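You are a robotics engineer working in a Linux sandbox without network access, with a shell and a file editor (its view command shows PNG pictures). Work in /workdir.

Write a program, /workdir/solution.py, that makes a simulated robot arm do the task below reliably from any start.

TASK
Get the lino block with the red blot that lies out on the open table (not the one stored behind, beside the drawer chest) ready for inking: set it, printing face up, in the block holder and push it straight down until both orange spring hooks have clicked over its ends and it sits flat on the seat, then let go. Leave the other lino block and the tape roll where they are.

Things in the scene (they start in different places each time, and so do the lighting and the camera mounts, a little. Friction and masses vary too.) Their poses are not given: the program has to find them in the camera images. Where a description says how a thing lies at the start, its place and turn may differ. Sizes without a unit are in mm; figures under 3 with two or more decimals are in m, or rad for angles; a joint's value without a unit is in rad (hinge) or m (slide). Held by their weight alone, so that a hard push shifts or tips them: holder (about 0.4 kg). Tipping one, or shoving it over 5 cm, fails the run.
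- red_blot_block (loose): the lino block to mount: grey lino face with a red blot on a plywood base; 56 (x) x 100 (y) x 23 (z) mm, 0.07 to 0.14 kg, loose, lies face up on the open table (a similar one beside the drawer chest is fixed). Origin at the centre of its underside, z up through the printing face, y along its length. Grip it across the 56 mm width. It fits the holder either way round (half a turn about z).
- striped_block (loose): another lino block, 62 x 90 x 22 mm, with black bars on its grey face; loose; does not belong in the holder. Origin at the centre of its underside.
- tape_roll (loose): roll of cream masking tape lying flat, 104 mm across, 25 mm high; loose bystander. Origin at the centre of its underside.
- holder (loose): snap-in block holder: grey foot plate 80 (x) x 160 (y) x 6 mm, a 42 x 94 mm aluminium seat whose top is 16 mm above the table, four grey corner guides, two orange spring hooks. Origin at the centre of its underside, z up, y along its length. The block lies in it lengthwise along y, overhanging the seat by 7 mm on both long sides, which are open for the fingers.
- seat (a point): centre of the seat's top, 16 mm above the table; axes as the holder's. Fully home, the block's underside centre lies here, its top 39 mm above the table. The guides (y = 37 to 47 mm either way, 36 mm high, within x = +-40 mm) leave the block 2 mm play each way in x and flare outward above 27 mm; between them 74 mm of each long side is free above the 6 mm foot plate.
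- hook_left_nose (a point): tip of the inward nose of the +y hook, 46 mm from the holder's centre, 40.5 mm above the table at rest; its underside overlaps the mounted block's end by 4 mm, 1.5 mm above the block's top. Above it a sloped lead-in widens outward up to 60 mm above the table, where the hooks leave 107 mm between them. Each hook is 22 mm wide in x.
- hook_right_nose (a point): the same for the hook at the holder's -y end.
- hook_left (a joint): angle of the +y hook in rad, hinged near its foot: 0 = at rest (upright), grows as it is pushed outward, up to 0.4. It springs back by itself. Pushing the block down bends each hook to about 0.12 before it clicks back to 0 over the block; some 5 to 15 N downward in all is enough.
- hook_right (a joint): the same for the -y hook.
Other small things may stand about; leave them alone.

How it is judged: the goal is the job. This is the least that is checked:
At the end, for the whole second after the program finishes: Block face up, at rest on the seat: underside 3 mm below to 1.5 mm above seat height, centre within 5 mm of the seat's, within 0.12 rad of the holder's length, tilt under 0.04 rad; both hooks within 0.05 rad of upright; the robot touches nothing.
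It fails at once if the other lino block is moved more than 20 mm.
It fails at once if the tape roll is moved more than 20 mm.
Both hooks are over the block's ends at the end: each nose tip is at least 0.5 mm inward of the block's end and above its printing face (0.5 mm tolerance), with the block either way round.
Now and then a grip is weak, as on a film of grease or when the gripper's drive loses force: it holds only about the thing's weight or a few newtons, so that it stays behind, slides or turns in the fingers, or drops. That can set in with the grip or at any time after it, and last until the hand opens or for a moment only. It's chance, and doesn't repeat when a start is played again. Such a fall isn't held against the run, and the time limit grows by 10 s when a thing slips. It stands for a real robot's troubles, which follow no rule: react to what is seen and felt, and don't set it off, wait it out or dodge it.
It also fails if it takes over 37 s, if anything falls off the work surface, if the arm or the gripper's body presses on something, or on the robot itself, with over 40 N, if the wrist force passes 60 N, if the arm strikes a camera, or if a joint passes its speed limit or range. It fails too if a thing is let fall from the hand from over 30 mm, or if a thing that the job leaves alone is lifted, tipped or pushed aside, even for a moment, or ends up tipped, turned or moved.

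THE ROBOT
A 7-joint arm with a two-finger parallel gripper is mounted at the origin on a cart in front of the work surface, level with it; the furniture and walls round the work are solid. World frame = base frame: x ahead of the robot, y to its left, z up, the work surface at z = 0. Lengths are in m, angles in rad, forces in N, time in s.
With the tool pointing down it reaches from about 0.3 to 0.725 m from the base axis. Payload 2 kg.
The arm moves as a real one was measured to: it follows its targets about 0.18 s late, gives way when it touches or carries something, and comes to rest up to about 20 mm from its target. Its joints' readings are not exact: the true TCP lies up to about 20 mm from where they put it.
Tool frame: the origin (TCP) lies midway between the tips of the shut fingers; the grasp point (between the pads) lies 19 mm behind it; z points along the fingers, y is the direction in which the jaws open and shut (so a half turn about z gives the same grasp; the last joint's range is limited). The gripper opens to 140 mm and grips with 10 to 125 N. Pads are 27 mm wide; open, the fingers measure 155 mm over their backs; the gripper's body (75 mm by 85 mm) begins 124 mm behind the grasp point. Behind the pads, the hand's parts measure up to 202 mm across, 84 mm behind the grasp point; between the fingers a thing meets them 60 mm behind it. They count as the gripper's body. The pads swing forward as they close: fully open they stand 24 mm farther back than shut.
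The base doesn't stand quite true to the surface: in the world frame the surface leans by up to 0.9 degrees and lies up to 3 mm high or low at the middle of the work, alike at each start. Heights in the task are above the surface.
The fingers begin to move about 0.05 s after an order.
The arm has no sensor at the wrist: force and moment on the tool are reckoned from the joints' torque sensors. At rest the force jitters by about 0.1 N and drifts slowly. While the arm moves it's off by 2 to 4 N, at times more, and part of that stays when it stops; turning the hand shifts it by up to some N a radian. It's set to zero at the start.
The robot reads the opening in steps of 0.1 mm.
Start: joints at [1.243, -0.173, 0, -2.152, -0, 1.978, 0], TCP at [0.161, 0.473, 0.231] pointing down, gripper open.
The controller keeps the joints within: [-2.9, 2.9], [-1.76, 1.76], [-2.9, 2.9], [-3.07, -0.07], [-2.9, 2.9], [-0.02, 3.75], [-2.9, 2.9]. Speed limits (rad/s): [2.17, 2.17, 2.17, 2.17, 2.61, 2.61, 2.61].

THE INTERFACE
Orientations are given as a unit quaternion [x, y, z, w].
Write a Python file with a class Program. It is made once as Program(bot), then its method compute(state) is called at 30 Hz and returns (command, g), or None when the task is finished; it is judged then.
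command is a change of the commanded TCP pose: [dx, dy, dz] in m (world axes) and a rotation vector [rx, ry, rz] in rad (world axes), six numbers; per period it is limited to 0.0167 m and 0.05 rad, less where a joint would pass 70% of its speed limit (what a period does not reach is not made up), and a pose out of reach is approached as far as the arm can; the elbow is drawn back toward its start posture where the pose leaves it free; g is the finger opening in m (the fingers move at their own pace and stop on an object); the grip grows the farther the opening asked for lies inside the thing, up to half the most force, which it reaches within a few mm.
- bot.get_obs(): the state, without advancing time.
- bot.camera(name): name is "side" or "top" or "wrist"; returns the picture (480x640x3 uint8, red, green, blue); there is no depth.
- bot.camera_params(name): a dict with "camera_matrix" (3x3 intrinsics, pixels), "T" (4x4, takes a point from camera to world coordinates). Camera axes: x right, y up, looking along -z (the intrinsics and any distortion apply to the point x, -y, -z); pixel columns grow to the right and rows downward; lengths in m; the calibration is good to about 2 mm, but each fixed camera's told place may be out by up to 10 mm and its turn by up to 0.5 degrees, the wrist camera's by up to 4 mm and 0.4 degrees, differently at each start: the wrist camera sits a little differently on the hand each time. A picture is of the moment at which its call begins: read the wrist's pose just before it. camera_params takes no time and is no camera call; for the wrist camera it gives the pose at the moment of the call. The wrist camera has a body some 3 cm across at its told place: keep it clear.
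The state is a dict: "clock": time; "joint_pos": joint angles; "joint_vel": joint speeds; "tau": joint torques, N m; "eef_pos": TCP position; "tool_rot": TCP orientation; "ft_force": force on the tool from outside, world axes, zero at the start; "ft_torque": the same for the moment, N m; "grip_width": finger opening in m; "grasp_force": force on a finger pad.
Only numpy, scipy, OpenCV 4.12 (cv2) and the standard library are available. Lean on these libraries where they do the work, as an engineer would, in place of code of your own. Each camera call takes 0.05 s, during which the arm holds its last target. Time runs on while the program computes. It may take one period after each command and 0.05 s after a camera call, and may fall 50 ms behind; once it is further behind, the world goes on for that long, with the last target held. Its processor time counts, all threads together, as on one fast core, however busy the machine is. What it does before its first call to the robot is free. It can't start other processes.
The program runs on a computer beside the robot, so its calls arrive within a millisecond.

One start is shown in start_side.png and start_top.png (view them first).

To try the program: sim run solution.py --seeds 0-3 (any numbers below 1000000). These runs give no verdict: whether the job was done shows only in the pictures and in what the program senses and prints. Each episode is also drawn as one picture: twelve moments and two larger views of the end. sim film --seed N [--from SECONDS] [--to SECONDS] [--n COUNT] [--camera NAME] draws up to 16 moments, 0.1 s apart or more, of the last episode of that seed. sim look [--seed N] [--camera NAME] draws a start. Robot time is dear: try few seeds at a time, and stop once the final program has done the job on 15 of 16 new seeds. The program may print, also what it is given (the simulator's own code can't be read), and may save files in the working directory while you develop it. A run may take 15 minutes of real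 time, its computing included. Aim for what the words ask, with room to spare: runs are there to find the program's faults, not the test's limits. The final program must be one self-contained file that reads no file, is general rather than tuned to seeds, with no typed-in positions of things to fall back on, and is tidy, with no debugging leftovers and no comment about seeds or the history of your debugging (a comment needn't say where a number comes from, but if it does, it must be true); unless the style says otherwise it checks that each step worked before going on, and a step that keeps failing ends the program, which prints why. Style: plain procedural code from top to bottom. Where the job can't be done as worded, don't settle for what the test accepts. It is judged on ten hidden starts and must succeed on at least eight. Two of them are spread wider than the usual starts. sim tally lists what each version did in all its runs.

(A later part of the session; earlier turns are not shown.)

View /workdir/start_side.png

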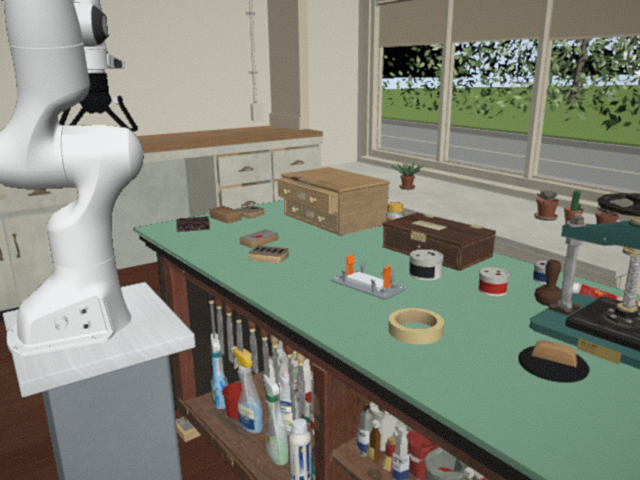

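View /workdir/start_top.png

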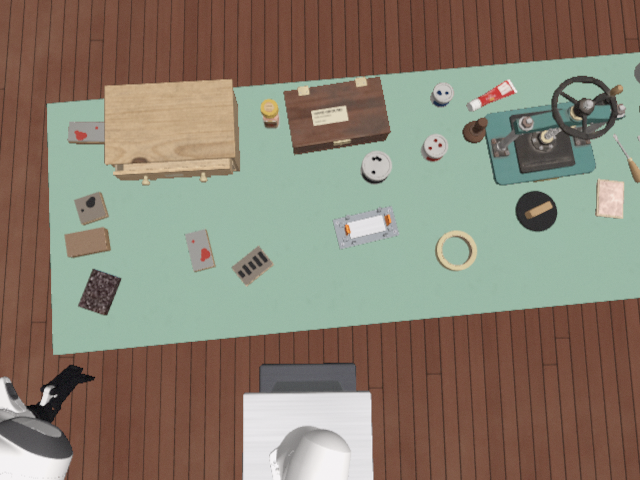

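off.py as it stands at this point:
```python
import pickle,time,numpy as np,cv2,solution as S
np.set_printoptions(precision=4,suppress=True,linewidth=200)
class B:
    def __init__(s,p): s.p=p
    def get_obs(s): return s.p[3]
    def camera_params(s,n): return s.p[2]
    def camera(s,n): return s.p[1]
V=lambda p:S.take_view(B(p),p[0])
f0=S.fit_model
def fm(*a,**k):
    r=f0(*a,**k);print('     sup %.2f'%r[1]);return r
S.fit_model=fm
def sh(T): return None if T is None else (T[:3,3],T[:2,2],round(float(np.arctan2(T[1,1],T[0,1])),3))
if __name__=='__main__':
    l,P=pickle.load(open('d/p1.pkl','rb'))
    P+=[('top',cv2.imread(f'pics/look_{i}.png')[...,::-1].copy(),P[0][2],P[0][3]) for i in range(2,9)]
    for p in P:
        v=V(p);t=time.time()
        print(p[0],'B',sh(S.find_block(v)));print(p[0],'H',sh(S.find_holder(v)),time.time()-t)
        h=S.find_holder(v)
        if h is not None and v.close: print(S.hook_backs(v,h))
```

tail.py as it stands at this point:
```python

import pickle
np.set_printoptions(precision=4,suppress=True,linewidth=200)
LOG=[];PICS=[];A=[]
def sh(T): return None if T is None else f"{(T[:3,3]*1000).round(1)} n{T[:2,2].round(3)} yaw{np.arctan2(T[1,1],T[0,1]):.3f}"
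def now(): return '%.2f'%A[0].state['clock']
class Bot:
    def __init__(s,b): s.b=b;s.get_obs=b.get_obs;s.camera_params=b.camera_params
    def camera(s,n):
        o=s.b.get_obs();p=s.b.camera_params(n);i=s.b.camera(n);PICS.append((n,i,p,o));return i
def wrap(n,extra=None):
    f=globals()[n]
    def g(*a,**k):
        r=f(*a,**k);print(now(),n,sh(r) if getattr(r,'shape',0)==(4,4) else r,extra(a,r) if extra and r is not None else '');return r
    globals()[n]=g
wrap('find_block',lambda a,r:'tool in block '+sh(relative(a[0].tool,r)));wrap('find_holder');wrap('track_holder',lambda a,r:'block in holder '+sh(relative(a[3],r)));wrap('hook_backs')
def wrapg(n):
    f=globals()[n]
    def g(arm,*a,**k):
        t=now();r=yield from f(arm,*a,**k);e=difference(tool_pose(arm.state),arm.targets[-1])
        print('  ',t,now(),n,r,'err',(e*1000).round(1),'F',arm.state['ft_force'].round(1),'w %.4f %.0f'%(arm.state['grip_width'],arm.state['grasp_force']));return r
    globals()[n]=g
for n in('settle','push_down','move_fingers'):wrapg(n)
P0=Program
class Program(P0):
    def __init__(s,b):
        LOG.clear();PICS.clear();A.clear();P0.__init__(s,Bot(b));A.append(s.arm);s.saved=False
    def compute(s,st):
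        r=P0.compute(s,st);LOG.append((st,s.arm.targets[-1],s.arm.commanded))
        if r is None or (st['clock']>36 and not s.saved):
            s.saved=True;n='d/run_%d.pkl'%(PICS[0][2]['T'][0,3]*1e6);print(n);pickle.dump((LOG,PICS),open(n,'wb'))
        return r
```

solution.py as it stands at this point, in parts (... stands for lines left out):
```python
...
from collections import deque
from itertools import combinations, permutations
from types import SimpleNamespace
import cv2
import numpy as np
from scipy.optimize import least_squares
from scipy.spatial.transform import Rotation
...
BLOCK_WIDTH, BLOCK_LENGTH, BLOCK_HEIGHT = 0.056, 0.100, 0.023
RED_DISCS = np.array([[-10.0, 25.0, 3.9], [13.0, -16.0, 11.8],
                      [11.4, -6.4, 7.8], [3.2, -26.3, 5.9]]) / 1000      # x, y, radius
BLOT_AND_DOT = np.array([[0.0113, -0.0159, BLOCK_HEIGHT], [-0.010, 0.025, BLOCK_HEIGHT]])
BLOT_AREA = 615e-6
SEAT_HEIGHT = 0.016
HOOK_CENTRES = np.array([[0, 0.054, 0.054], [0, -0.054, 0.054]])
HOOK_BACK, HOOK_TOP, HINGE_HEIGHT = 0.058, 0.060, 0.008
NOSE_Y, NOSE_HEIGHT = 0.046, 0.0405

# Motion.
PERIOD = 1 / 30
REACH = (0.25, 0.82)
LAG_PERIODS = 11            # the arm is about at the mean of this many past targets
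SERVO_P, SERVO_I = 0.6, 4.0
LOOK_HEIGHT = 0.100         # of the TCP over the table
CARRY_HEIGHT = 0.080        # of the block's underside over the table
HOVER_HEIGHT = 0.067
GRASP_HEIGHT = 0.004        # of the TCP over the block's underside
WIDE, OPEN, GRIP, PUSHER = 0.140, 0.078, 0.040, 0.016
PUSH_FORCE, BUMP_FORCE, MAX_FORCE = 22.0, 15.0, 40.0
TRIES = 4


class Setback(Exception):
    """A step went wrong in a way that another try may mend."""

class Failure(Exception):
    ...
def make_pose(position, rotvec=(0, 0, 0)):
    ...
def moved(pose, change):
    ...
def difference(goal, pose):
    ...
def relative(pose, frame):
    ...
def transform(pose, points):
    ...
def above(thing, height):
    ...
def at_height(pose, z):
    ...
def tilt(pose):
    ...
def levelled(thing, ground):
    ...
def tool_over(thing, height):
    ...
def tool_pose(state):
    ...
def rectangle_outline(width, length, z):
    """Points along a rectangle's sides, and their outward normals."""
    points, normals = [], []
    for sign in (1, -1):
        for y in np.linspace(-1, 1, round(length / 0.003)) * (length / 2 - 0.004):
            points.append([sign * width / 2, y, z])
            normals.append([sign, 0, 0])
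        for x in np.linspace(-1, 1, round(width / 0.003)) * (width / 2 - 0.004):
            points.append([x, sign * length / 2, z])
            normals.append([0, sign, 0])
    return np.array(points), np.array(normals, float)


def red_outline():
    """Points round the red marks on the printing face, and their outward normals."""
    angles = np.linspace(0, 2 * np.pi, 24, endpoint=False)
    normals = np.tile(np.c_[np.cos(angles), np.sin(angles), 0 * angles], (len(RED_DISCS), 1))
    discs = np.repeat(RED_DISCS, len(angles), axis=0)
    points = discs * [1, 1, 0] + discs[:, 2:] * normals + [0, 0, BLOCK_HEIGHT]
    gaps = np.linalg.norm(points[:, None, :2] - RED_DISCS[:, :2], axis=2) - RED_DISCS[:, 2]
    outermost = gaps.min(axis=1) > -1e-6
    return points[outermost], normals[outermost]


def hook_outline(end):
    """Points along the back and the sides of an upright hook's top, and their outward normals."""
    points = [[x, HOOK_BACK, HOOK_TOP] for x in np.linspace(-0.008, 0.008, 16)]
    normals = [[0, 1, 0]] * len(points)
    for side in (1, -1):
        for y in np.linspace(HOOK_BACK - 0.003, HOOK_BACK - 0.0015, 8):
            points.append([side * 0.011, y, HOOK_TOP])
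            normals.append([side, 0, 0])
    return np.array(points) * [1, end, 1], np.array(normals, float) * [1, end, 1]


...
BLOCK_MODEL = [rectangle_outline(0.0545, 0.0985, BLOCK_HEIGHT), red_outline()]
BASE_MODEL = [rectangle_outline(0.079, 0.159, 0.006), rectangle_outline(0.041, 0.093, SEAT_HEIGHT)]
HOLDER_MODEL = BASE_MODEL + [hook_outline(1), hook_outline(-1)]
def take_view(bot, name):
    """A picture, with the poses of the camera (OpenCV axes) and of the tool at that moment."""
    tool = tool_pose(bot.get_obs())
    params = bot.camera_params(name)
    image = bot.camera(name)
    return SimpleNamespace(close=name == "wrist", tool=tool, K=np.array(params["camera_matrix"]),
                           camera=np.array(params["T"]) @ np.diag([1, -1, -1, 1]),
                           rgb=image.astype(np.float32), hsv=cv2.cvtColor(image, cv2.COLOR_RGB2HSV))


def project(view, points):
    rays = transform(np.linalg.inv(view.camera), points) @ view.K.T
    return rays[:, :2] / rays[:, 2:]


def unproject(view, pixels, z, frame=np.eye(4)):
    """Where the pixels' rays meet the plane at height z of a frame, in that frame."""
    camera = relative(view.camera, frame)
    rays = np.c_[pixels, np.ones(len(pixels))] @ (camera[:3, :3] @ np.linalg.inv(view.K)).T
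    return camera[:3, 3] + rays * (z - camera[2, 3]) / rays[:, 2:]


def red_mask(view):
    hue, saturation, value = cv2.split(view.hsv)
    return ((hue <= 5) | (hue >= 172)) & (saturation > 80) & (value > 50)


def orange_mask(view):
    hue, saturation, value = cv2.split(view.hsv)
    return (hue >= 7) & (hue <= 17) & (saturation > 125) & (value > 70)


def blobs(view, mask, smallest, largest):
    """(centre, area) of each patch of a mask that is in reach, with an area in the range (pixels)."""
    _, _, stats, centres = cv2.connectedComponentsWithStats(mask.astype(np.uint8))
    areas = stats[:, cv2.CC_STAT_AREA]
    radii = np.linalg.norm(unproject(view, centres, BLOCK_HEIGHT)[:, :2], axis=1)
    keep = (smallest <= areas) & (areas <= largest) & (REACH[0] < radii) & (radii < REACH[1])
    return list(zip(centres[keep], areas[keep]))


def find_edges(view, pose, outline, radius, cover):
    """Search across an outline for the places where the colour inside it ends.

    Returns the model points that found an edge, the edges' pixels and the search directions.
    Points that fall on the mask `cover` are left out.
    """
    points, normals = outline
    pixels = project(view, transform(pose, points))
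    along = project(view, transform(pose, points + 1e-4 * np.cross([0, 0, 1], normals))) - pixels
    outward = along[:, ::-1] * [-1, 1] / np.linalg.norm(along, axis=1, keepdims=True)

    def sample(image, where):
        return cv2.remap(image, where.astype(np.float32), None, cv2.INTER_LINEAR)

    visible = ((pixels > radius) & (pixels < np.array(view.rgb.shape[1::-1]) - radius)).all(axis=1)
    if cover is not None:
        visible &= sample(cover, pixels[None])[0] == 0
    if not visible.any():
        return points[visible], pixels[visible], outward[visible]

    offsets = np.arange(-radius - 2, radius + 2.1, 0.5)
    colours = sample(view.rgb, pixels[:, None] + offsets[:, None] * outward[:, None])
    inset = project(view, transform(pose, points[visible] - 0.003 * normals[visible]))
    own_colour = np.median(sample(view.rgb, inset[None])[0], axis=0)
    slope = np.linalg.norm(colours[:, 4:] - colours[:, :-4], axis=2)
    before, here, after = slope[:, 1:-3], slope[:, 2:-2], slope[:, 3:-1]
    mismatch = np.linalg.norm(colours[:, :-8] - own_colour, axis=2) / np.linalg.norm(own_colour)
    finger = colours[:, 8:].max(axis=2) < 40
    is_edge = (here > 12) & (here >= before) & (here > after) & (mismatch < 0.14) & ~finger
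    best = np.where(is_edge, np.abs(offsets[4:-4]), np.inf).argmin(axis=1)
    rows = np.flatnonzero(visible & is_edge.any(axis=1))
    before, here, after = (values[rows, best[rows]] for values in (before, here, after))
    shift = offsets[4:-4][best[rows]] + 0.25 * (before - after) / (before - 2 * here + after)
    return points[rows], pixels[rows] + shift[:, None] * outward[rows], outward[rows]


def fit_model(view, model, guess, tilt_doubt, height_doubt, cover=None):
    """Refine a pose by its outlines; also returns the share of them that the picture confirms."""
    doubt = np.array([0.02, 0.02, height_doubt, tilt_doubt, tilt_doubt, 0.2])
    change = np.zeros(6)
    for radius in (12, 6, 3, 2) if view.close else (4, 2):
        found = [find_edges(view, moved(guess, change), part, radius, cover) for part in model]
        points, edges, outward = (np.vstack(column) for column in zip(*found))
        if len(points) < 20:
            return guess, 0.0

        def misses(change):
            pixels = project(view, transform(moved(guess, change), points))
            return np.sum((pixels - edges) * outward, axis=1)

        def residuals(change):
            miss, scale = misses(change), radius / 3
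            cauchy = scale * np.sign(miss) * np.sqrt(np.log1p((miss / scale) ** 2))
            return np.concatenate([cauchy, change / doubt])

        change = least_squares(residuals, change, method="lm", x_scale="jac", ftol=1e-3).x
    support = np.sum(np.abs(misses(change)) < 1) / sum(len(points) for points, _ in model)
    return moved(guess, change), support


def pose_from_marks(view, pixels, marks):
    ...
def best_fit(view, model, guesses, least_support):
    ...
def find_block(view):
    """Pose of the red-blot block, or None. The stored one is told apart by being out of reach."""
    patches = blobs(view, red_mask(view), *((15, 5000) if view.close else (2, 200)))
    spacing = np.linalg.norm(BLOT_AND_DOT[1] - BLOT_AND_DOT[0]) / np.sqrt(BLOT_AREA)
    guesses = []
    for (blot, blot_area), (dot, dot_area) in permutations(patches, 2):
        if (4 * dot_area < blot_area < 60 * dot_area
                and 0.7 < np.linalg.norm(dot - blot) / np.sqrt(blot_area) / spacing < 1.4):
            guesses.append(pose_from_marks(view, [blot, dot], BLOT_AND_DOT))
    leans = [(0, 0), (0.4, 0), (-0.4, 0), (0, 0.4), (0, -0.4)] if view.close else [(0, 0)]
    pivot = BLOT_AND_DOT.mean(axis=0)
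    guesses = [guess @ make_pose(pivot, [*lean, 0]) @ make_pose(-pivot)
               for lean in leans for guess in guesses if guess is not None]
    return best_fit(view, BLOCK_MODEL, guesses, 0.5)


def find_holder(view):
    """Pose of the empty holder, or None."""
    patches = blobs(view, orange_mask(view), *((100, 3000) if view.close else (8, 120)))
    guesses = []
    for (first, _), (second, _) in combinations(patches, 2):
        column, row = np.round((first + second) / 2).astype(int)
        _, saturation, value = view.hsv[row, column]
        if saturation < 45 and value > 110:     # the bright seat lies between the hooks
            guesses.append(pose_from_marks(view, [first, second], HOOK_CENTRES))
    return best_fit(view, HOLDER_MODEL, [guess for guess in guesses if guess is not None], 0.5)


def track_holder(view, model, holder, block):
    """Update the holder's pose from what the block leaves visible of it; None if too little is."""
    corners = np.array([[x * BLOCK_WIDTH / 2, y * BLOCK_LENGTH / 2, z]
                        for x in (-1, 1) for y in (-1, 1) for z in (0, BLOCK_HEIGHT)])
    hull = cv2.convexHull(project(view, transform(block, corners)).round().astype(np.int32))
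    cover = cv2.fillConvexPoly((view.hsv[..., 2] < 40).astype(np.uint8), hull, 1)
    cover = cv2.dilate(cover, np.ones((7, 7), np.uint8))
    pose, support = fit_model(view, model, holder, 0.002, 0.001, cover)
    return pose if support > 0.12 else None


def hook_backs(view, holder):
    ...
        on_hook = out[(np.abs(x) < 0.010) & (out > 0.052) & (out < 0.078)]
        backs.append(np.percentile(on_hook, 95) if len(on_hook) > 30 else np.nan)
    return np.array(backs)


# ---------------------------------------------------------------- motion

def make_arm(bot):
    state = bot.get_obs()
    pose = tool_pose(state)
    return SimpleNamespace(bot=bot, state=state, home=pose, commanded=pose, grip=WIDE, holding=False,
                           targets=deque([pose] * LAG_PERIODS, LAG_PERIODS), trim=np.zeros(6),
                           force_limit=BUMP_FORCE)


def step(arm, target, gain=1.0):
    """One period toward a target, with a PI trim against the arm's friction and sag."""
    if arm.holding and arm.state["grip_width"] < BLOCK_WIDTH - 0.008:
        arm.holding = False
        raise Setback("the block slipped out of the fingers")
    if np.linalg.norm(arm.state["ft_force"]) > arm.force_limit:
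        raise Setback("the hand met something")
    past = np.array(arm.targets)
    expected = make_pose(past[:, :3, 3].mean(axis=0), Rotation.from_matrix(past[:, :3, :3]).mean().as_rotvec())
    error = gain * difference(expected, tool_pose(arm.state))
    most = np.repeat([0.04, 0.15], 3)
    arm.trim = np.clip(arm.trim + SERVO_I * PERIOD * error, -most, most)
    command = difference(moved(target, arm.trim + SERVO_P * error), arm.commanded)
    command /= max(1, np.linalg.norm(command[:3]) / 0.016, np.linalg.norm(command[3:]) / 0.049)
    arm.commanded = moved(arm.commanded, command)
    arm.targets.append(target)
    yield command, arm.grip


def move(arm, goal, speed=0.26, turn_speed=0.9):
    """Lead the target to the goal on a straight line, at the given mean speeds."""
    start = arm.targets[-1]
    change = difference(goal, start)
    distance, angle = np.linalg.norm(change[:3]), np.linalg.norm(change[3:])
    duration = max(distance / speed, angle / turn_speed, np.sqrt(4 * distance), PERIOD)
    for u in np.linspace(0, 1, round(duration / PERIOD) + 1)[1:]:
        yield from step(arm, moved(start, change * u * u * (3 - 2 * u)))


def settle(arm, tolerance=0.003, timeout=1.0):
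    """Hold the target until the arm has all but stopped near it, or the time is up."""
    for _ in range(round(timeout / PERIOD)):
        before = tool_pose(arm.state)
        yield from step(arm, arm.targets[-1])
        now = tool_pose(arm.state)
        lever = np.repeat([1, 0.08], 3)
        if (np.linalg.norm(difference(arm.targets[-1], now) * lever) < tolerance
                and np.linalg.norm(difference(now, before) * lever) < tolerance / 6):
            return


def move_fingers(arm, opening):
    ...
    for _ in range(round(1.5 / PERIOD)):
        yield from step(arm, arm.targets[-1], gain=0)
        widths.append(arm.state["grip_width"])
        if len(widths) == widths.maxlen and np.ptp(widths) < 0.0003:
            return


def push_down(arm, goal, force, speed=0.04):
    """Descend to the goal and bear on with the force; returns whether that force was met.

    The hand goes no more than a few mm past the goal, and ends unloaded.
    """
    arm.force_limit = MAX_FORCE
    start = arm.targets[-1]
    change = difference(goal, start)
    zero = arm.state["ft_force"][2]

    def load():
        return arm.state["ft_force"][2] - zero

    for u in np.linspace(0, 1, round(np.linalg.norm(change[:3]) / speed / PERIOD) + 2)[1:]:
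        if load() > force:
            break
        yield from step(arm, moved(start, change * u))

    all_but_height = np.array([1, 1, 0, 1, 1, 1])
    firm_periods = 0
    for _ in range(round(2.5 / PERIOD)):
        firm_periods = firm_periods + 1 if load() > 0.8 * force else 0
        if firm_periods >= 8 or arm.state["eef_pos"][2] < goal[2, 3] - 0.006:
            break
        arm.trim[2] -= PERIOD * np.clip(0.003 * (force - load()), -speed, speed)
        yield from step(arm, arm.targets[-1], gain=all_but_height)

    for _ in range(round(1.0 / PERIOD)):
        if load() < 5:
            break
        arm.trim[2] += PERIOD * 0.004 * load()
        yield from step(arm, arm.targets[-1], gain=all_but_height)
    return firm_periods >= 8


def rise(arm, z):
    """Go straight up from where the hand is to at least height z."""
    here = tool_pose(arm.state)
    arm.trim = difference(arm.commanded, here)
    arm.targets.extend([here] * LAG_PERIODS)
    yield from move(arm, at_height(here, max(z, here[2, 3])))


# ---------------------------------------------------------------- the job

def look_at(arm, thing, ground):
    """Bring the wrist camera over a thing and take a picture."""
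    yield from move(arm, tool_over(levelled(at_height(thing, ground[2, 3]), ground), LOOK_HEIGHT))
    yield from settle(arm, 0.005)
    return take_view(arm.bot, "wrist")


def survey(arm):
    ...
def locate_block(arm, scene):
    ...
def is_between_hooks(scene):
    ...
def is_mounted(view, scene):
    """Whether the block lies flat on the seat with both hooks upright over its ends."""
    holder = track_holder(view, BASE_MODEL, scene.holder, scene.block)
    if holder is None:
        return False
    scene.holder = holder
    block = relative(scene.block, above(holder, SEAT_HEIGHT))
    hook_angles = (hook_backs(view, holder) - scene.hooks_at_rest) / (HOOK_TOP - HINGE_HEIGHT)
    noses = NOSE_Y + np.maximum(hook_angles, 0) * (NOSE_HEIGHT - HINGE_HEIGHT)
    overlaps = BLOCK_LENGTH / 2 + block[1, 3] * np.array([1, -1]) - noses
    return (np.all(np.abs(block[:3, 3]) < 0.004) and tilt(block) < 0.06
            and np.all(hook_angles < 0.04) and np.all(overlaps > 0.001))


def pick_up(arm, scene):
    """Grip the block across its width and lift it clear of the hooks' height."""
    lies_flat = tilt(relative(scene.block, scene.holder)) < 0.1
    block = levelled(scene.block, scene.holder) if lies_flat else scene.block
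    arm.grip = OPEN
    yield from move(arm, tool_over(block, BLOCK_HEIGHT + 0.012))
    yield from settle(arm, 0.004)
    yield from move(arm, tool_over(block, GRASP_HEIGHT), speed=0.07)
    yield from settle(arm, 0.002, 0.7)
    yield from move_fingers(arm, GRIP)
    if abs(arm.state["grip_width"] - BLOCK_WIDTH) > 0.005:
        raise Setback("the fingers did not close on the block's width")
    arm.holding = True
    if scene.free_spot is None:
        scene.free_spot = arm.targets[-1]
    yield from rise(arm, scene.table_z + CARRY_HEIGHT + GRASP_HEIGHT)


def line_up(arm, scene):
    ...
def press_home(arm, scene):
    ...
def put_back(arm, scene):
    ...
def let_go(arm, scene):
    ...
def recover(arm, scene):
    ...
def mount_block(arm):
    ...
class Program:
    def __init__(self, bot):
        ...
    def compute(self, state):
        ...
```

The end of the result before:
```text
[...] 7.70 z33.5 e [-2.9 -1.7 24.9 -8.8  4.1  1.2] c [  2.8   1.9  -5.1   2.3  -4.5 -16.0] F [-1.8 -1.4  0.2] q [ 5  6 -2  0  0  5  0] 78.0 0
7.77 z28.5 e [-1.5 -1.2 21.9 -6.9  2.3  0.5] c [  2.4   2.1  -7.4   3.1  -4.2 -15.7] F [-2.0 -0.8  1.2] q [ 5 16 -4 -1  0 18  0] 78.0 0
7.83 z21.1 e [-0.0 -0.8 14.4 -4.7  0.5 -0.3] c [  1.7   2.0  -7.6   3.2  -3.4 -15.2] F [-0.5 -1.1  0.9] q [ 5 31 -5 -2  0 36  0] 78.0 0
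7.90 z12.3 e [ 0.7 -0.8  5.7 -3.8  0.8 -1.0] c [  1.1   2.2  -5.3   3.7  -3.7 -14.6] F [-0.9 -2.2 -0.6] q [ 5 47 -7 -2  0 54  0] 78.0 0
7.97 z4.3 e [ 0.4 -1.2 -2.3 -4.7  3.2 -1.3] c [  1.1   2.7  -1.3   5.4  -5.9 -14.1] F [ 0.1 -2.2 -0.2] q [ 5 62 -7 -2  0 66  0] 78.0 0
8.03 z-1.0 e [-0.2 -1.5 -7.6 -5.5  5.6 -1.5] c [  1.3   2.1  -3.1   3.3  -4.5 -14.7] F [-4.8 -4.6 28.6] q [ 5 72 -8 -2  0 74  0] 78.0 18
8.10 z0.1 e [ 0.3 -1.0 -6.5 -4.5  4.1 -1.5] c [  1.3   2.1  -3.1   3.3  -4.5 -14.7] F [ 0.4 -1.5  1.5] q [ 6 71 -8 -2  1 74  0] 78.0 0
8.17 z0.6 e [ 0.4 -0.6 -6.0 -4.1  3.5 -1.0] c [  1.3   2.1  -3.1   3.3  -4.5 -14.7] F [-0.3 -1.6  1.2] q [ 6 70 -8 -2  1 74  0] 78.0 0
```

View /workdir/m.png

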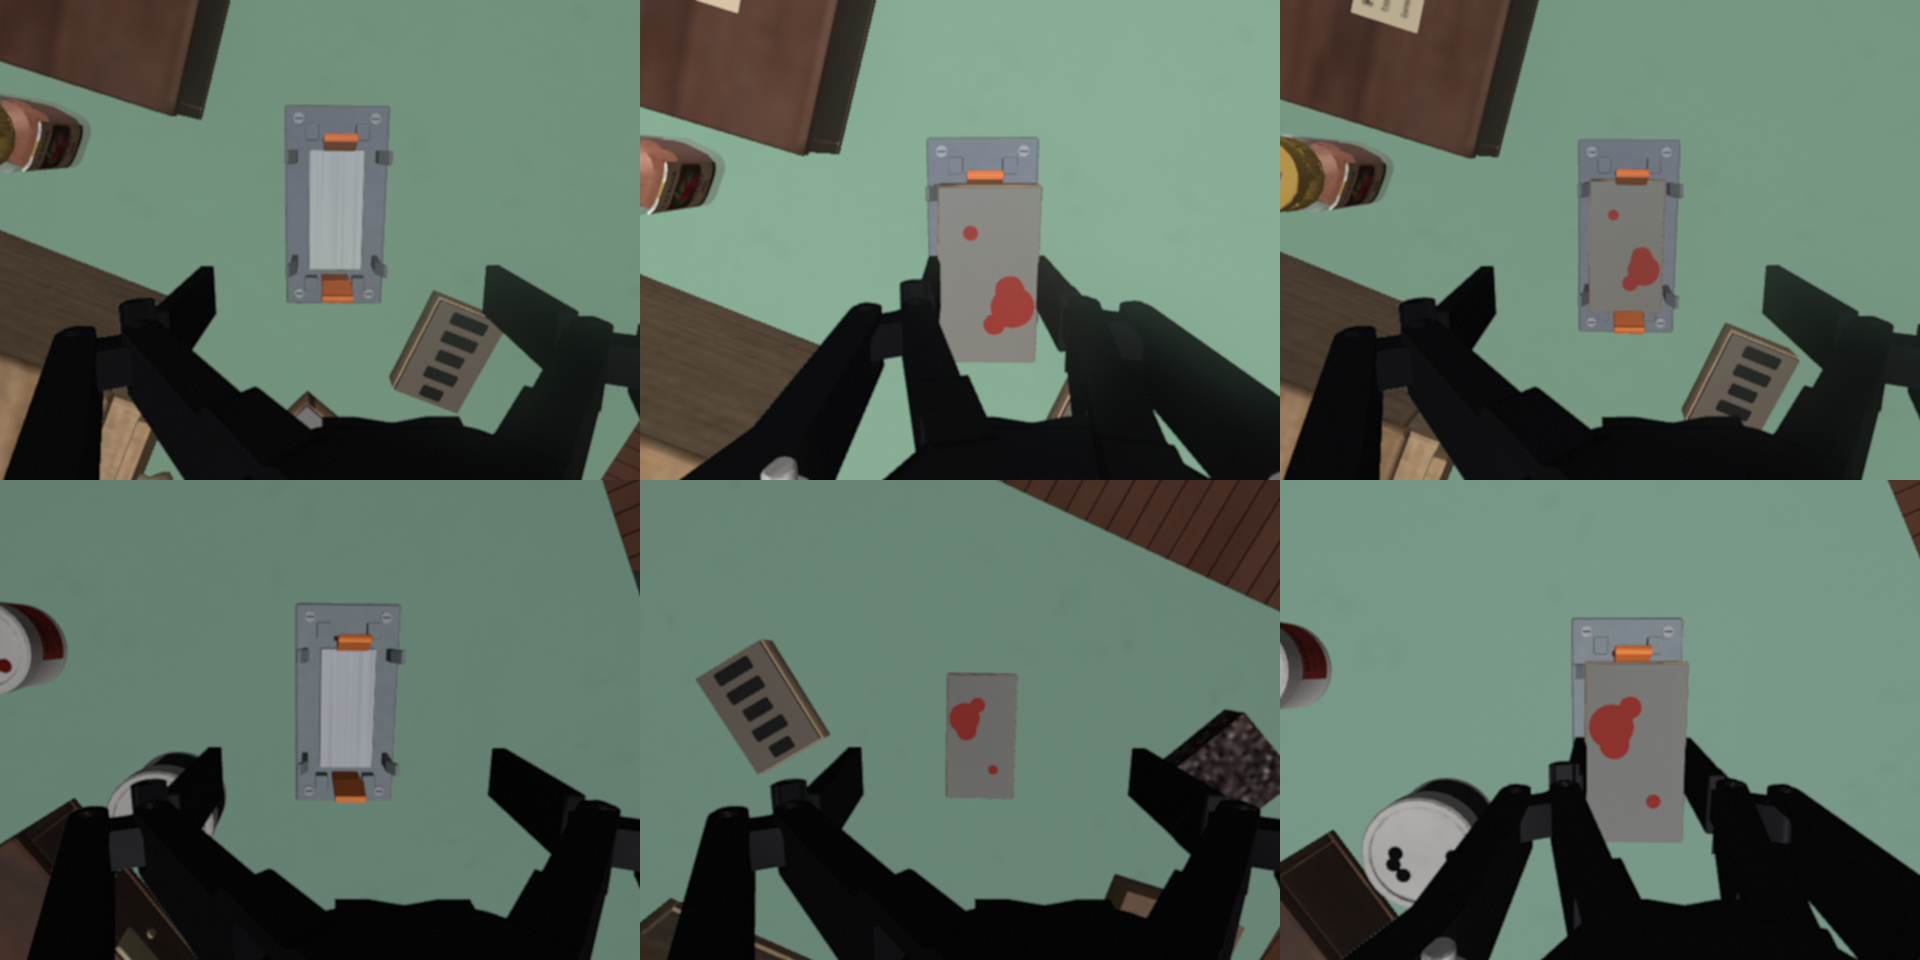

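```bash
cd /workdir; cat > idn.py <<'E'
import pickle,glob,numpy as np,solution as S,cv2
from scipy.spatial.transform import Rotation as R
from scipy.optimize import nnls
np.set_printoptions(precision=3,suppress=True,linewidth=200)
h=np.pi/2
DH=[(0,.333,0),(0,0,-h),(0,.316,h),(.0825,0,h),(-.0825,.384,-h),(0,0,h),(.088,0,h)]
def fk(q):
    T=np.eye(4);F=[]
    for (a,d,al),x in zip(DH,q):
        T=T@S.make_pose([a,0,0],[al,0,0])@S.make_pose([0,0,d],[0,0,x]);F.append(T)
    return np.array(F)
def jac(q,p):
    F=fk(q);return np.c_[np.cross(F[:,:3,2],p-F[:,:3,3]),F[:,:3,2]].T
if __name__=='__main__':
  runs=[[(s,c) for s,t,c in pickle.load(open(f,'rb'))[0]] for f in sorted(glob.glob('d/run*'))]
  runs.append([(s,S.make_pose(p,R.from_quat(q).as_rotvec())) for s,p,q in pickle.load(open('d/p1.pkl','rb'))[0]])
  print(S.relative(S.tool_pose(runs[0][50][0]),fk(runs[0][50][0]['joint_pos'])[-1]).round(5))
  N=16;X=[];Y=[];Vv=[]
  for r in runs:
    t=np.array([s['clock'] for s,c in r]);q=np.array([s['joint_pos'] for s,c in r])
    qc=q+np.array([np.linalg.pinv(jac(s['joint_pos'],s['eef_pos']))@S.difference(c,S.tool_pose(s)) for s,c in r])
    v=np.gradient(q,t,axis=0)
    for i in range(N,len(t)-1):
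        if abs(t[i]-t[i-N]-N/30)<.01: X.append(qc[i-N:i][::-1]-q[i]);Vv.append(v[i])
  X=np.array(X);Vv=np.array(Vv)
  im=np.full((7*250,1800,3),255,np.uint8)
  for j in range(7):
    m=abs(Vv[:,j])>.015
    A=np.c_[X[m,:,j],-np.sign(Vv[m,j]),np.ones(m.sum()),-np.ones(m.sum())]
    D=np.c_[np.diff(np.eye(N),2,axis=0)*.1,np.zeros((N-2,3))]
    w=nnls(np.r_[A,D,[np.r_[np.ones(N)*100,0,0,0]]],np.r_[np.zeros(len(A)+N-2),100])[0]
    print(j+1,m.sum(),w[:N],'lag %.2f fr %.4f off %.4f rms %.4f'%(w[:N]@np.arange(1,N+1),w[N],w[N+1]-w[N+2],(A@w).std()))
    d=X[:,:,j]@w[:N]
    for y,c in((d*0,(200,200,200)),(np.clip(Vv[:,j],-.1,.1)*500,(0,0,255)),(d*3000,(255,0,0))):
        cv2.polylines(im,[np.c_[np.arange(len(d)),125+250*j-y].astype(np.int32)],False,c)
  cv2.imwrite('m.png',im)
E
python3 idn.py
```

View /workdir/m.png

```text
[[ 1.     0.     0.     0.   ]
 [-0.     1.    -0.    -0.   ]
 [-0.     0.     1.     0.351]
 [ 0.     0.     0.     1.   ]]
1 792 [0.149 0.114 0.086 0.07  0.066 0.071 0.082 0.093 0.097 0.088 0.061 0.025 0.    0.    0.    0.   ] lag 5.70 fr 0.0017 off -0.0157 rms 0.0169
2 907 [0.111 0.    0.    0.    0.    0.026 0.144 0.242 0.22  0.099 0.    0.    0.    0.    0.    0.158] lag 8.71 fr 0.0077 off 0.0134 rms 0.0119
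3 752 [0.548 0.132 0.    0.    0.    0.    0.    0.    0.    0.    0.    0.    0.    0.    0.015 0.305] lag 5.91 fr 0.0002 off 0.0153 rms 0.0115
4 778 [0.033 0.07  0.102 0.117 0.111 0.084 0.045 0.013 0.    0.    0.    0.    0.    0.    0.111 0.314] lag 9.12 fr 0.0065 off 0.0117 rms 0.0149
5 461 [0.484 0.191 0.013 0.    0.    0.    0.    0.    0.    0.    0.    0.    0.    0.    0.075 0.238] lag 5.83 fr 0.0128 off 0.0015 rms 0.0065
6 676 [0.042 0.    0.    0.042 0.141 0.241 0.269 0.194 0.071 0.    0.    0.    0.    0.    0.    0.   ] lag 6.44 fr 0.0261 off 0.0027 rms 0.0128
7 640 [0.225 0.09  0.01  0.    0.016 0.064 0.123 0.162 0.157 0.108 0.044 0.001 0.    0.    0.    0.   ] lag 6.05 fr 0.0309 off -0.0122 rms 0.0142
```

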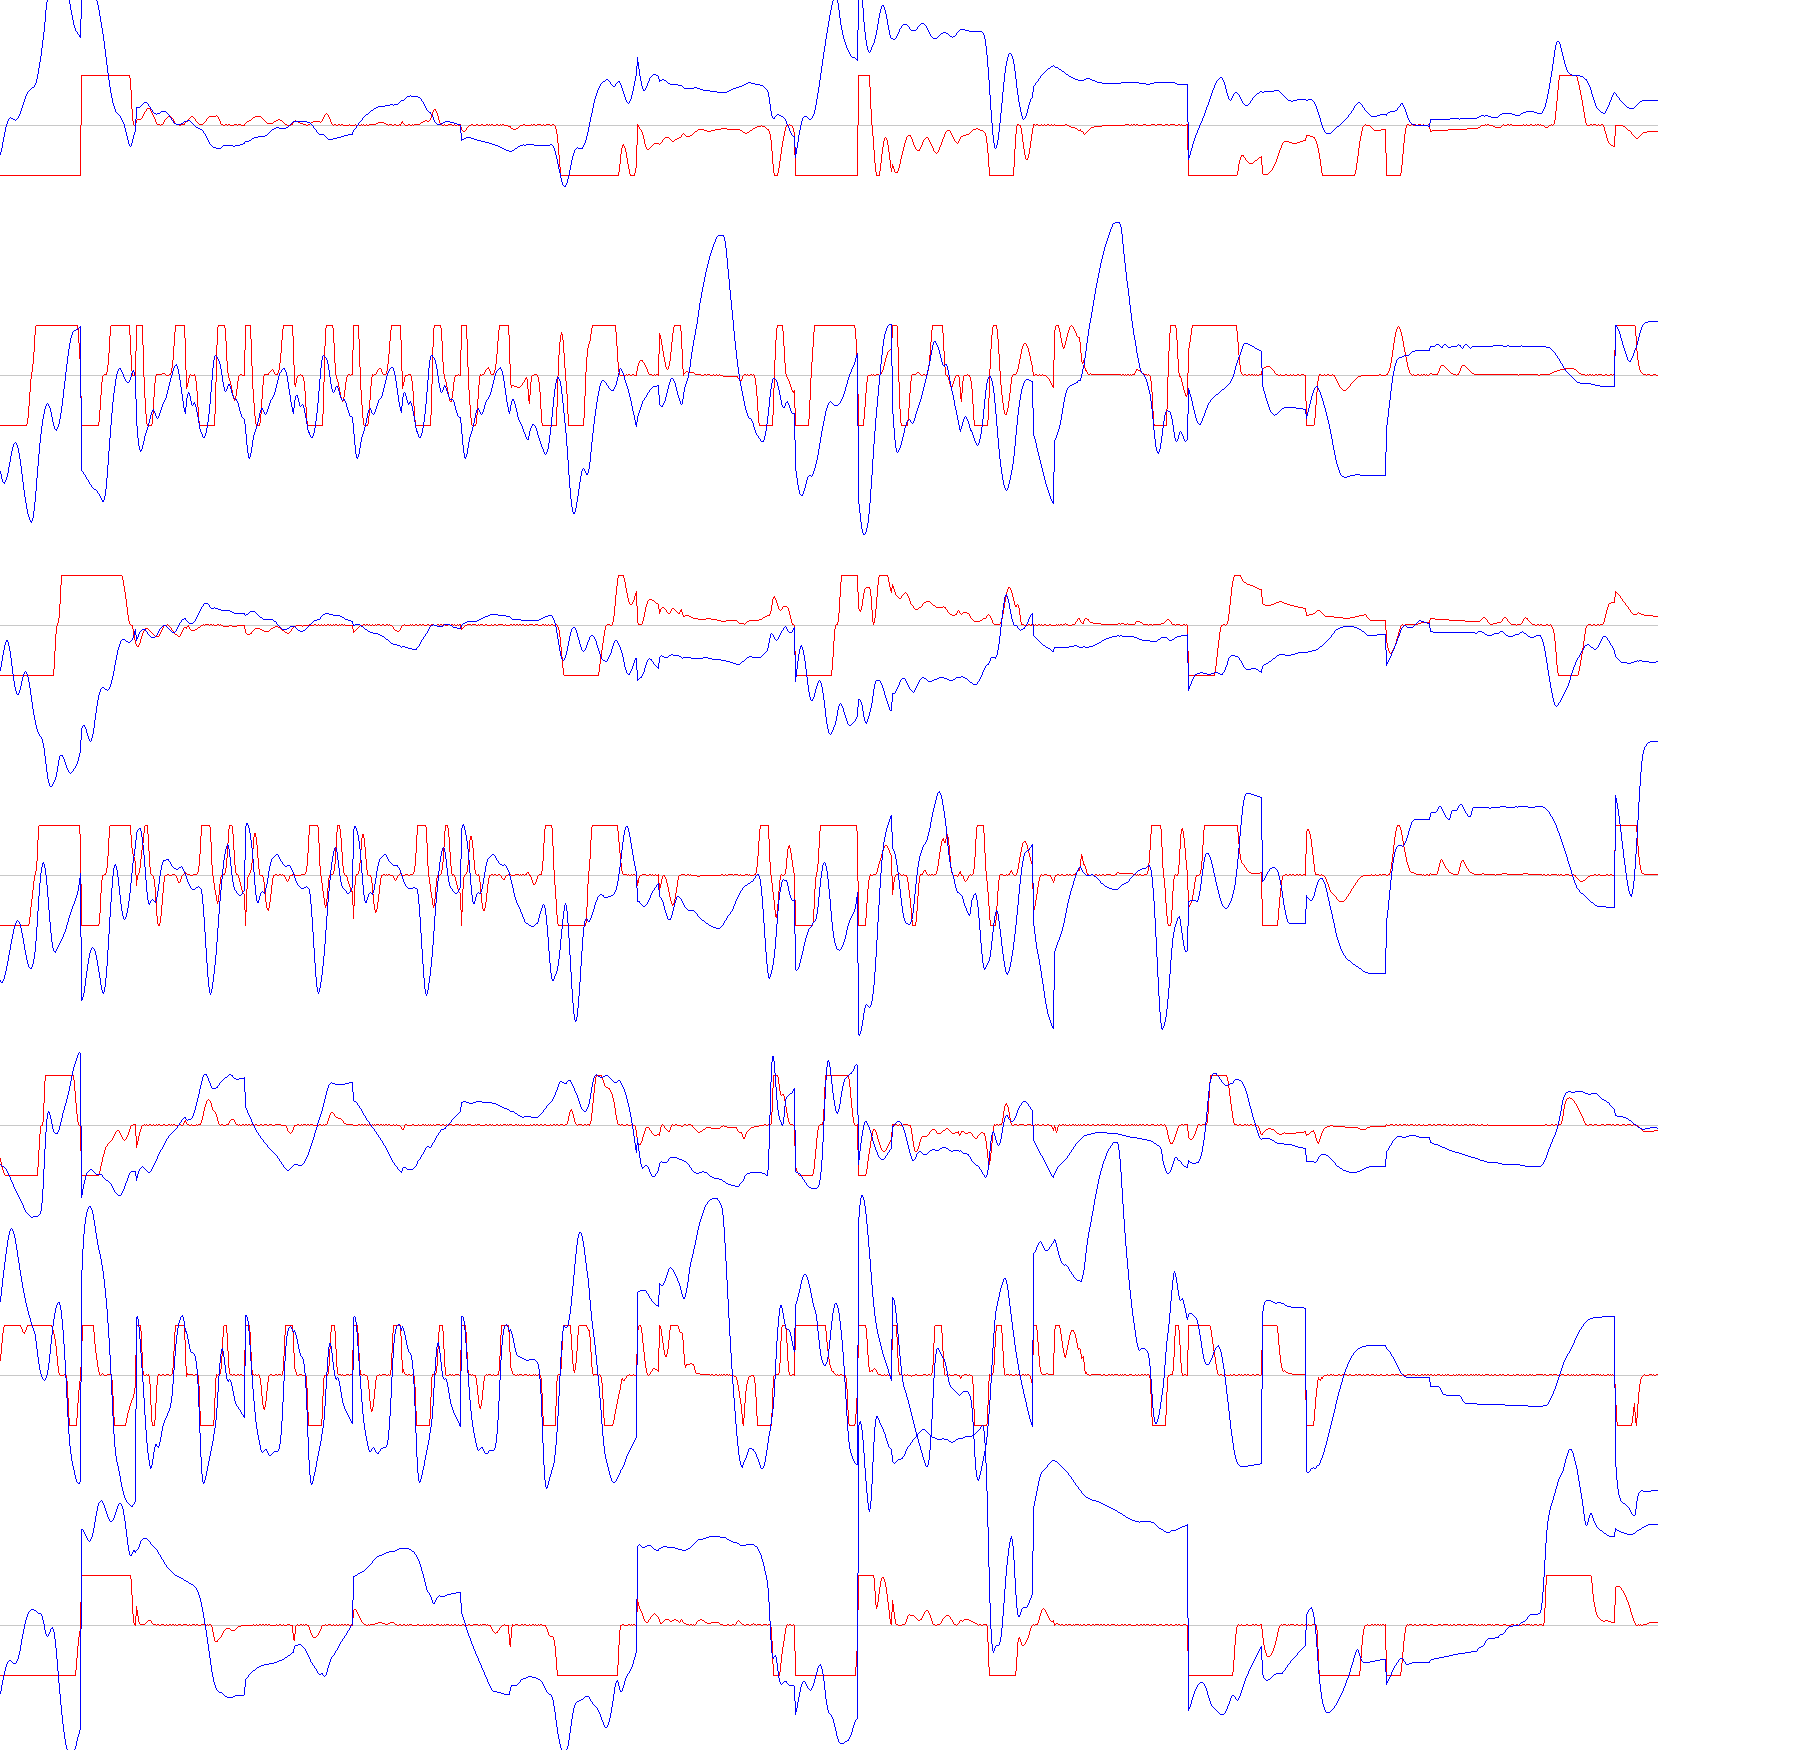

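```bash
cd /workdir; cat > idn2.py <<'E'
from idn import *
runs=[[(s,c) for s,t,c in pickle.load(open(f,'rb'))[0]] for f in sorted(glob.glob('d/run*'))]
runs.append([(s,S.make_pose(p,R.from_quat(q).as_rotvec())) for s,p,q in pickle.load(open('d/p1.pkl','rb'))[0]])
N=18;X=[];Y=[]
for r in runs:
    t=np.array([s['clock'] for s,c in r]);F=np.array([np.linalg.norm(s['ft_force']) for s,c in r])
    dc=np.array([S.difference(b[1],a[1]) for a,b in zip(r,r[1:])]);dm=np.array([S.difference(S.tool_pose(b[0]),S.tool_pose(a[0])) for a,b in zip(r,r[1:])])
    for i in range(N,len(dc)):
        if abs(t[i+1]-t[i-11]-12/30)<.01 and F[i-N:i+2].max()<6: X.append(dc[i-N:i][::-1]);Y.append(dm[i])
X=np.array(X);Y=np.array(Y)
for j in range(6):
    D=np.diff(np.eye(N),2,axis=0)*.003
    w=np.linalg.lstsq(np.r_[X[:,:,j],D],np.r_[Y[:,j],np.zeros(N-2)],rcond=None)[0];print(w.round(2),w.sum().round(2),(w@np.arange(1,N+1)/w.sum()).round(2))
E
python3 idn2.py
```

```text
[-0.29 -0.1   0.09  0.21  0.23  0.18  0.12  0.1   0.09  0.09  0.08  0.05  0.02  0.01  0.03  0.08  0.05 -0.09] 0.95 9.53
[-0.14 -0.    0.11  0.16  0.17  0.16  0.15  0.14  0.12  0.1   0.08  0.05  0.03  0.02  0.04  0.07 -0.   -0.23] 1.0 6.37
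[-0.2   0.02  0.12  0.1   0.07  0.1   0.16  0.19  0.17  0.11  0.05  0.02  0.02  0.03  0.04  0.06  0.03 -0.09] 1.0 8.83
[-0.75  0.18  0.08 -0.02  0.19  0.24  0.11  0.07  0.07  0.03  0.02  0.05  0.01  0.    0.03  0.   -0.02  0.12] 0.41 18.41
[-1.22  0.14  0.42  0.25  0.15  0.1   0.09  0.08  0.04  0.02  0.05  0.05  0.01 -0.01  0.01  0.03  0.03  0.06] 0.3 26.01
[-0.02 -0.01  0.05  0.11  0.17  0.22  0.2   0.11  0.03  0.    0.01  0.01  0.01  0.03  0.02 -0.01 -0.02  0.05] 0.97 7.05
```

```bash
cd /workdir; cat > ed.py <<'E'
s=open('solution.py').read()
def rep(a,b):
    global s
    assert a in s,a
    s=s.replace(a,b)
def between(a,b,new):
    global s
    i=s.index(a);j=s.index(b,i);s=s[:i]+new+s[j:]
def save(): open('solution.py','w').write(s)
E
python3 - <<'E'
from ed import *
between("LAG_PERIODS = 11","LOOK_HEIGHT","""LAG_PERIODS = (3, 11)       # the arm follows the mean of the commands that are this old
TRIM_RATE = 0.3             # share of its offset from them that is made up each period
""")
rep("GRASP_HEIGHT = 0.004","GRASP_HEIGHT = 0.007");rep("0.078, 0.040, 0.016","0.078, 0.036, 0.016");rep("= 22.0, 15.0","= 25.0, 15.0")
between("def make_arm","def move(",'''def make_arm(bot):
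    state = bot.get_obs()
    pose = tool_pose(state)
    return SimpleNamespace(bot=bot, state=state, home=pose, target=pose, trim=np.zeros(6),
                           commanded=deque([pose] * LAG_PERIODS[1], LAG_PERIODS[1]),
                           grip=WIDE, holding=False, force_limit=BUMP_FORCE)


def step(arm, target, trim_axes=1.0):
    """One period toward a target, trimming the command by what friction and sag hold the arm back."""
    if arm.holding and arm.state["grip_width"] < BLOCK_WIDTH - 0.010:
        arm.holding = False
        raise Setback("the block slipped out of the fingers")
    if np.linalg.norm(arm.state["ft_force"]) > arm.force_limit:
        raise Setback("the hand met something")
    past = np.array(arm.commanded)[:1 - LAG_PERIODS[0]]
    expected = make_pose(past[:, :3, 3].mean(axis=0), Rotation.from_matrix(past[:, :3, :3]).mean().as_rotvec())
    arm.trim += TRIM_RATE * trim_axes * (difference(expected, tool_pose(arm.state)) - arm.trim)
    command = difference(moved(target, arm.trim), arm.commanded[-1])
    command /= max(1, np.linalg.norm(command[:3]) / 0.016, np.linalg.norm(command[3:]) / 0.049)
    arm.commanded.append(moved(arm.commanded[-1], command))
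    arm.target = target
    yield command, arm.grip


''')
rep("np.sqrt(4 * distance)","np.sqrt(8 * distance)")
between("def push_down","# ---------------------------------------------------------------- the job",'''def descend(arm, goal, speed, stop_force=np.inf):
    """Go down a straight line to the goal, slowing while the hand is off the line."""
    start = arm.target
    change = difference(goal, start)
    length = max(np.linalg.norm(change[:3]), 1e-6)
    done = 0.0
    while done < length and arm.state["ft_force"][2] < stop_force:
        off_line = np.linalg.norm(np.cross(arm.state["eef_pos"] - start[:3, 3], change[:3] / length))
        pace = min(1.5 - off_line / 0.002, 0.4 + min(done, length - done) / 0.010)
        done = min(length, done + np.clip(pace, 0.25, 1) * speed * PERIOD)
        yield from step(arm, moved(start, change * done / length))


def push_down(arm, goal, force):
    """Descend to the goal and bear on with about the force; returns whether it was met.

    The hand goes no more than a few mm past the goal, and ends unloaded.
    """
    arm.force_limit = MAX_FORCE
    zero = arm.state["ft_force"][2]
    yield from descend(arm, goal, 0.045, zero + 0.8 * force)

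    all_but_height = np.array([1, 1, 0, 1, 1, 1])
    firm_periods = 0
    for _ in range(round(2.0 / PERIOD)):
        load = arm.state["ft_force"][2] - zero
        firm_periods = firm_periods + 1 if load > 0.8 * force else 0
        if firm_periods >= 6 or arm.state["eef_pos"][2] < goal[2, 3] - 0.006:
            break
        arm.trim[2] -= PERIOD * min(0.004 * (force - load), 0.025 + 0.005 * abs(load))
        yield from step(arm, arm.target, all_but_height)

    for _ in range(round(1.0 / PERIOD)):
        load = arm.state["ft_force"][2] - zero
        if load < 7:
            break
        arm.trim[2] += PERIOD * 0.004 * load
        yield from step(arm, arm.target, all_but_height)
    return firm_periods >= 6


def rise(arm, z):
    """Go straight up from where the hand is to at least height z."""
    here = arm.target = tool_pose(arm.state)
    arm.trim = difference(arm.commanded[-1], here)
    yield from move(arm, at_height(here, max(z, here[2, 3])))


''')
rep("arm.targets[-1]","arm.target");rep("gain=0","trim_axes=0")
rep('''abs(arm.state["grip_width"] - BLOCK_WIDTH) > 0.005''','''abs(arm.state["grip_width"] - BLOCK_WIDTH) > 0.008''')
rep('''    yield from move(arm, tool_over(block, GRASP_HEIGHT), speed=0.07)
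''','''    yield from descend(arm, tool_over(block, GRASP_HEIGHT), 0.07)
''')
rep("settle(arm, 0.002, 0.7)","settle(arm, 0.0025, 0.7)")
# vision layers
rep("    return np.array(points), np.array(normals, float)\n",'    return "rgb", np.array(points), np.array(normals, float)\n')
rep("return points[outermost]",'return "rgb", points[outermost]')
rep("return np.array(points) * [1, end, 1]",'return "orange", np.array(points) * [1, end, 1]')
rep("    points, normals = outline\n","    layer, points, normals = outline\n    picture = getattr(view, layer)\n")
rep("sample(view.rgb","sample(picture");rep("view.rgb.shape","picture.shape");rep("for points, _ in model","for _, points, _ in model")
between('    return SimpleNamespace(close=',"def project",'''    hsv = cv2.cvtColor(image, cv2.COLOR_RGB2HSV)
    red = cv2.inRange(hsv, (0, 80, 50), (5, 255, 255)) | cv2.inRange(hsv, (172, 80, 50), (180, 255, 255))
    orange = cv2.inRange(hsv, (7, 120, 70), (18, 255, 255))
    orange = cv2.morphologyEx(orange, cv2.MORPH_CLOSE, np.ones((3, 3), np.uint8))
    return SimpleNamespace(close=name == "wrist", tool=tool, K=np.array(params["camera_matrix"]),
                           camera=np.array(params["T"]) @ np.diag([1, -1, -1, 1]),
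                           hsv=hsv, red_mask=red, orange_mask=orange, rgb=np.float32(image),
                           orange=cv2.GaussianBlur(np.float32(cv2.merge([orange] * 3)), (3, 3), 0))


''')
between("def red_mask","def blobs","")
rep("red_mask(view)","view.red_mask");rep("orange_mask(view)","view.orange_mask");rep("mask.astype(np.uint8)","mask")
rep("    return best_fit(view, HOLDER_MODEL, [","    model = HOLDER_MODEL if view.close else BASE_MODEL\n    return best_fit(view, model, [")
rep("< 0.004) and tilt(block) < 0.06","< 0.005) and tilt(block) < 0.15")
save()
E
sed -i 's/arm.targets\[-1\]/arm.target/g; s/s.arm.commanded))/s.arm.commanded[-1]))/' tail.py
cat > o2.py <<'E'
from off import *
import glob
for f in ['d/p1.pkl']+sorted(glob.glob('d/run*')):
  P=pickle.load(open(f,'rb'))[1]
  for p in (P[4:] if 'p1' in f else P[1:2]):
    v=V(p);h=S.find_holder(v);print(f,sh(h),S.hook_backs(v,h))
    for part in S.HOLDER_MODEL:
        q,e,o=S.find_edges(v,h,part,2,None);r=((e-S.project(v,S.transform(h,q)))*o).sum(1)
        print('       ',[ (int(m.sum()),round(float(np.median(r[m])),2)) for m in (o[:,0]<-.7,o[:,0]>.7,o[:,1]<-.7,o[:,1]>.7) if m.any()])
E
python3 o2.py
```

```text
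     sup 0.65
d/p1.pkl (array([0.6555, 0.0348, 0.009 ]), array([-0.0861, -0.0017]), -1.132) [0.0568 0.057 ]
        [(39, -0.31), (43, -0.18), (26, 0.44), (17, 0.2)]
        [(31, -0.02), (31, -0.05), (14, -0.33), (14, 0.32)]
        [(2, -0.12)]
        [(1, -0.25)]
     sup 0.68
d/p1.pkl (array([0.6558, 0.0312, 0.007 ]), array([-0.058 ,  0.0411]), 2.005) [0.0567 0.0574]
        [(13, 0.43), (25, 0.14), (53, -0.51), (40, -0.11)]
        [(14, 0.15), (14, 0.58), (31, 0.4), (31, -0.11)]
        []
        []
     sup 0.63
d/p1.pkl (array([0.6547, 0.031 , 0.0071]), array([-0.0479,  0.0432]), -1.123) [0.0576 0.0567]
        [(26, 0.02), (25, -0.27), (44, -0.52), (52, 0.13)]
        [(14, 0.08), (14, 0.31), (31, 0.27), (31, 0.07)]
        []
        []
     sup 0.72
d/run_314321.pkl (array([ 0.5691, -0.2115,  0.0083]), array([0.0277, 0.0179]), -1.992) [0.0579 0.0562]
        [(50, -0.04), (45, 0.05), (26, 0.01), (12, 0.22)]
        [(31, 0.02), (31, -0.14), (14, -0.1), (14, -0.0)]
        []
        [(1, -1.74)]
     sup 0.70
d/run_324530.pkl (array([0.655 , 0.035 , 0.0101]), array([-0.0806,  0.0047]), -1.13) [0.0569 0.0568]
        [(51, -0.19), (43, -0.21), (26, 0.31), (17, 0.09)]
        [(31, 0.03), (31, 0.01), (14, -0.65), (14, -0.05)]
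        []
        []
```

```bash
cd /workdir; python3 - <<'E'
from ed import *
rep("finger = colours[:, 8:].max(axis=2) < 40",'finger = (colours[:, 8:].max(axis=2) < FINGER_BRIGHTNESS) & (layer == "rgb")')
rep("view.hsv[..., 2] < 40","view.hsv[..., 2] < FINGER_BRIGHTNESS")
rep("\n# Motion.","FINGER_BRIGHTNESS = 40      # the gripper looks darker than this\n\n# Motion.")
save()
E
python3 o2.py
```

```text
     sup 0.80
d/p1.pkl (array([0.6553, 0.0345, 0.0074]), array([-0.042 ,  0.0339]), -1.131) [0.0574 0.0572]
        [(39, 0.15), (44, -0.47), (26, 0.41), (14, 1.92)]
        [(31, -0.59), (31, 0.67), (14, -0.17), (14, 1.02)]
        [(8, 0.03), (8, -0.75), (16, -0.25)]
        [(8, -0.1), (8, -0.55), (16, -0.75)]
     sup 0.85
d/p1.pkl (array([0.656 , 0.0313, 0.006 ]), array([-0.0427,  0.0369]), 2.007) [0.0573 0.0573]
        [(13, 0.92), (24, 0.14), (53, -0.17), (41, 0.09)]
        [(14, 0.39), (14, 0.84), (31, 0.79), (31, -0.09)]
        [(16, -0.75), (8, -0.36), (8, -0.09)]
        [(16, -0.75), (8, -0.0), (8, 0.21)]
     sup 0.75
d/p1.pkl (array([0.6545, 0.0306, 0.0058]), array([-0.0281,  0.0456]), -1.128) [0.0575 0.0573]
        [(26, 0.35), (24, 0.18), (45, -1.03), (52, -0.59)]
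        [(14, 0.08), (14, 0.93), (31, 0.16), (31, 0.1)]
        [(16, -0.33), (8, 0.25), (8, -1.25)]
        [(16, -0.75), (8, -0.75), (8, -0.25)]
     sup 0.84
d/run_314321.pkl (array([ 0.5693, -0.2115,  0.0072]), array([0.0025, 0.0204]), -1.989) [0.0575 0.0569]
        [(50, -0.06), (44, 0.46), (26, 0.15), (15, 0.12)]
        [(31, 0.39), (31, -0.1), (14, -0.41), (14, 0.44)]
        [(8, 0.23), (8, 0.25), (16, -0.25)]
        [(8, -0.34), (8, 0.05), (16, -0.75)]
     sup 0.82
d/run_324530.pkl (array([0.6547, 0.035 , 0.0092]), array([-0.0401,  0.0323]), -1.13) [0.0575 0.0568]
        [(52, 0.11), (44, -0.62), (26, 0.57), (17, 1.05)]
        [(31, -0.53), (31, 0.55), (14, -0.2), (14, 0.24)]
        [(8, 0.25), (8, -0.75), (16, -0.25)]
        [(4, -0.19), (8, -1.05), (16, -1.38)]
```

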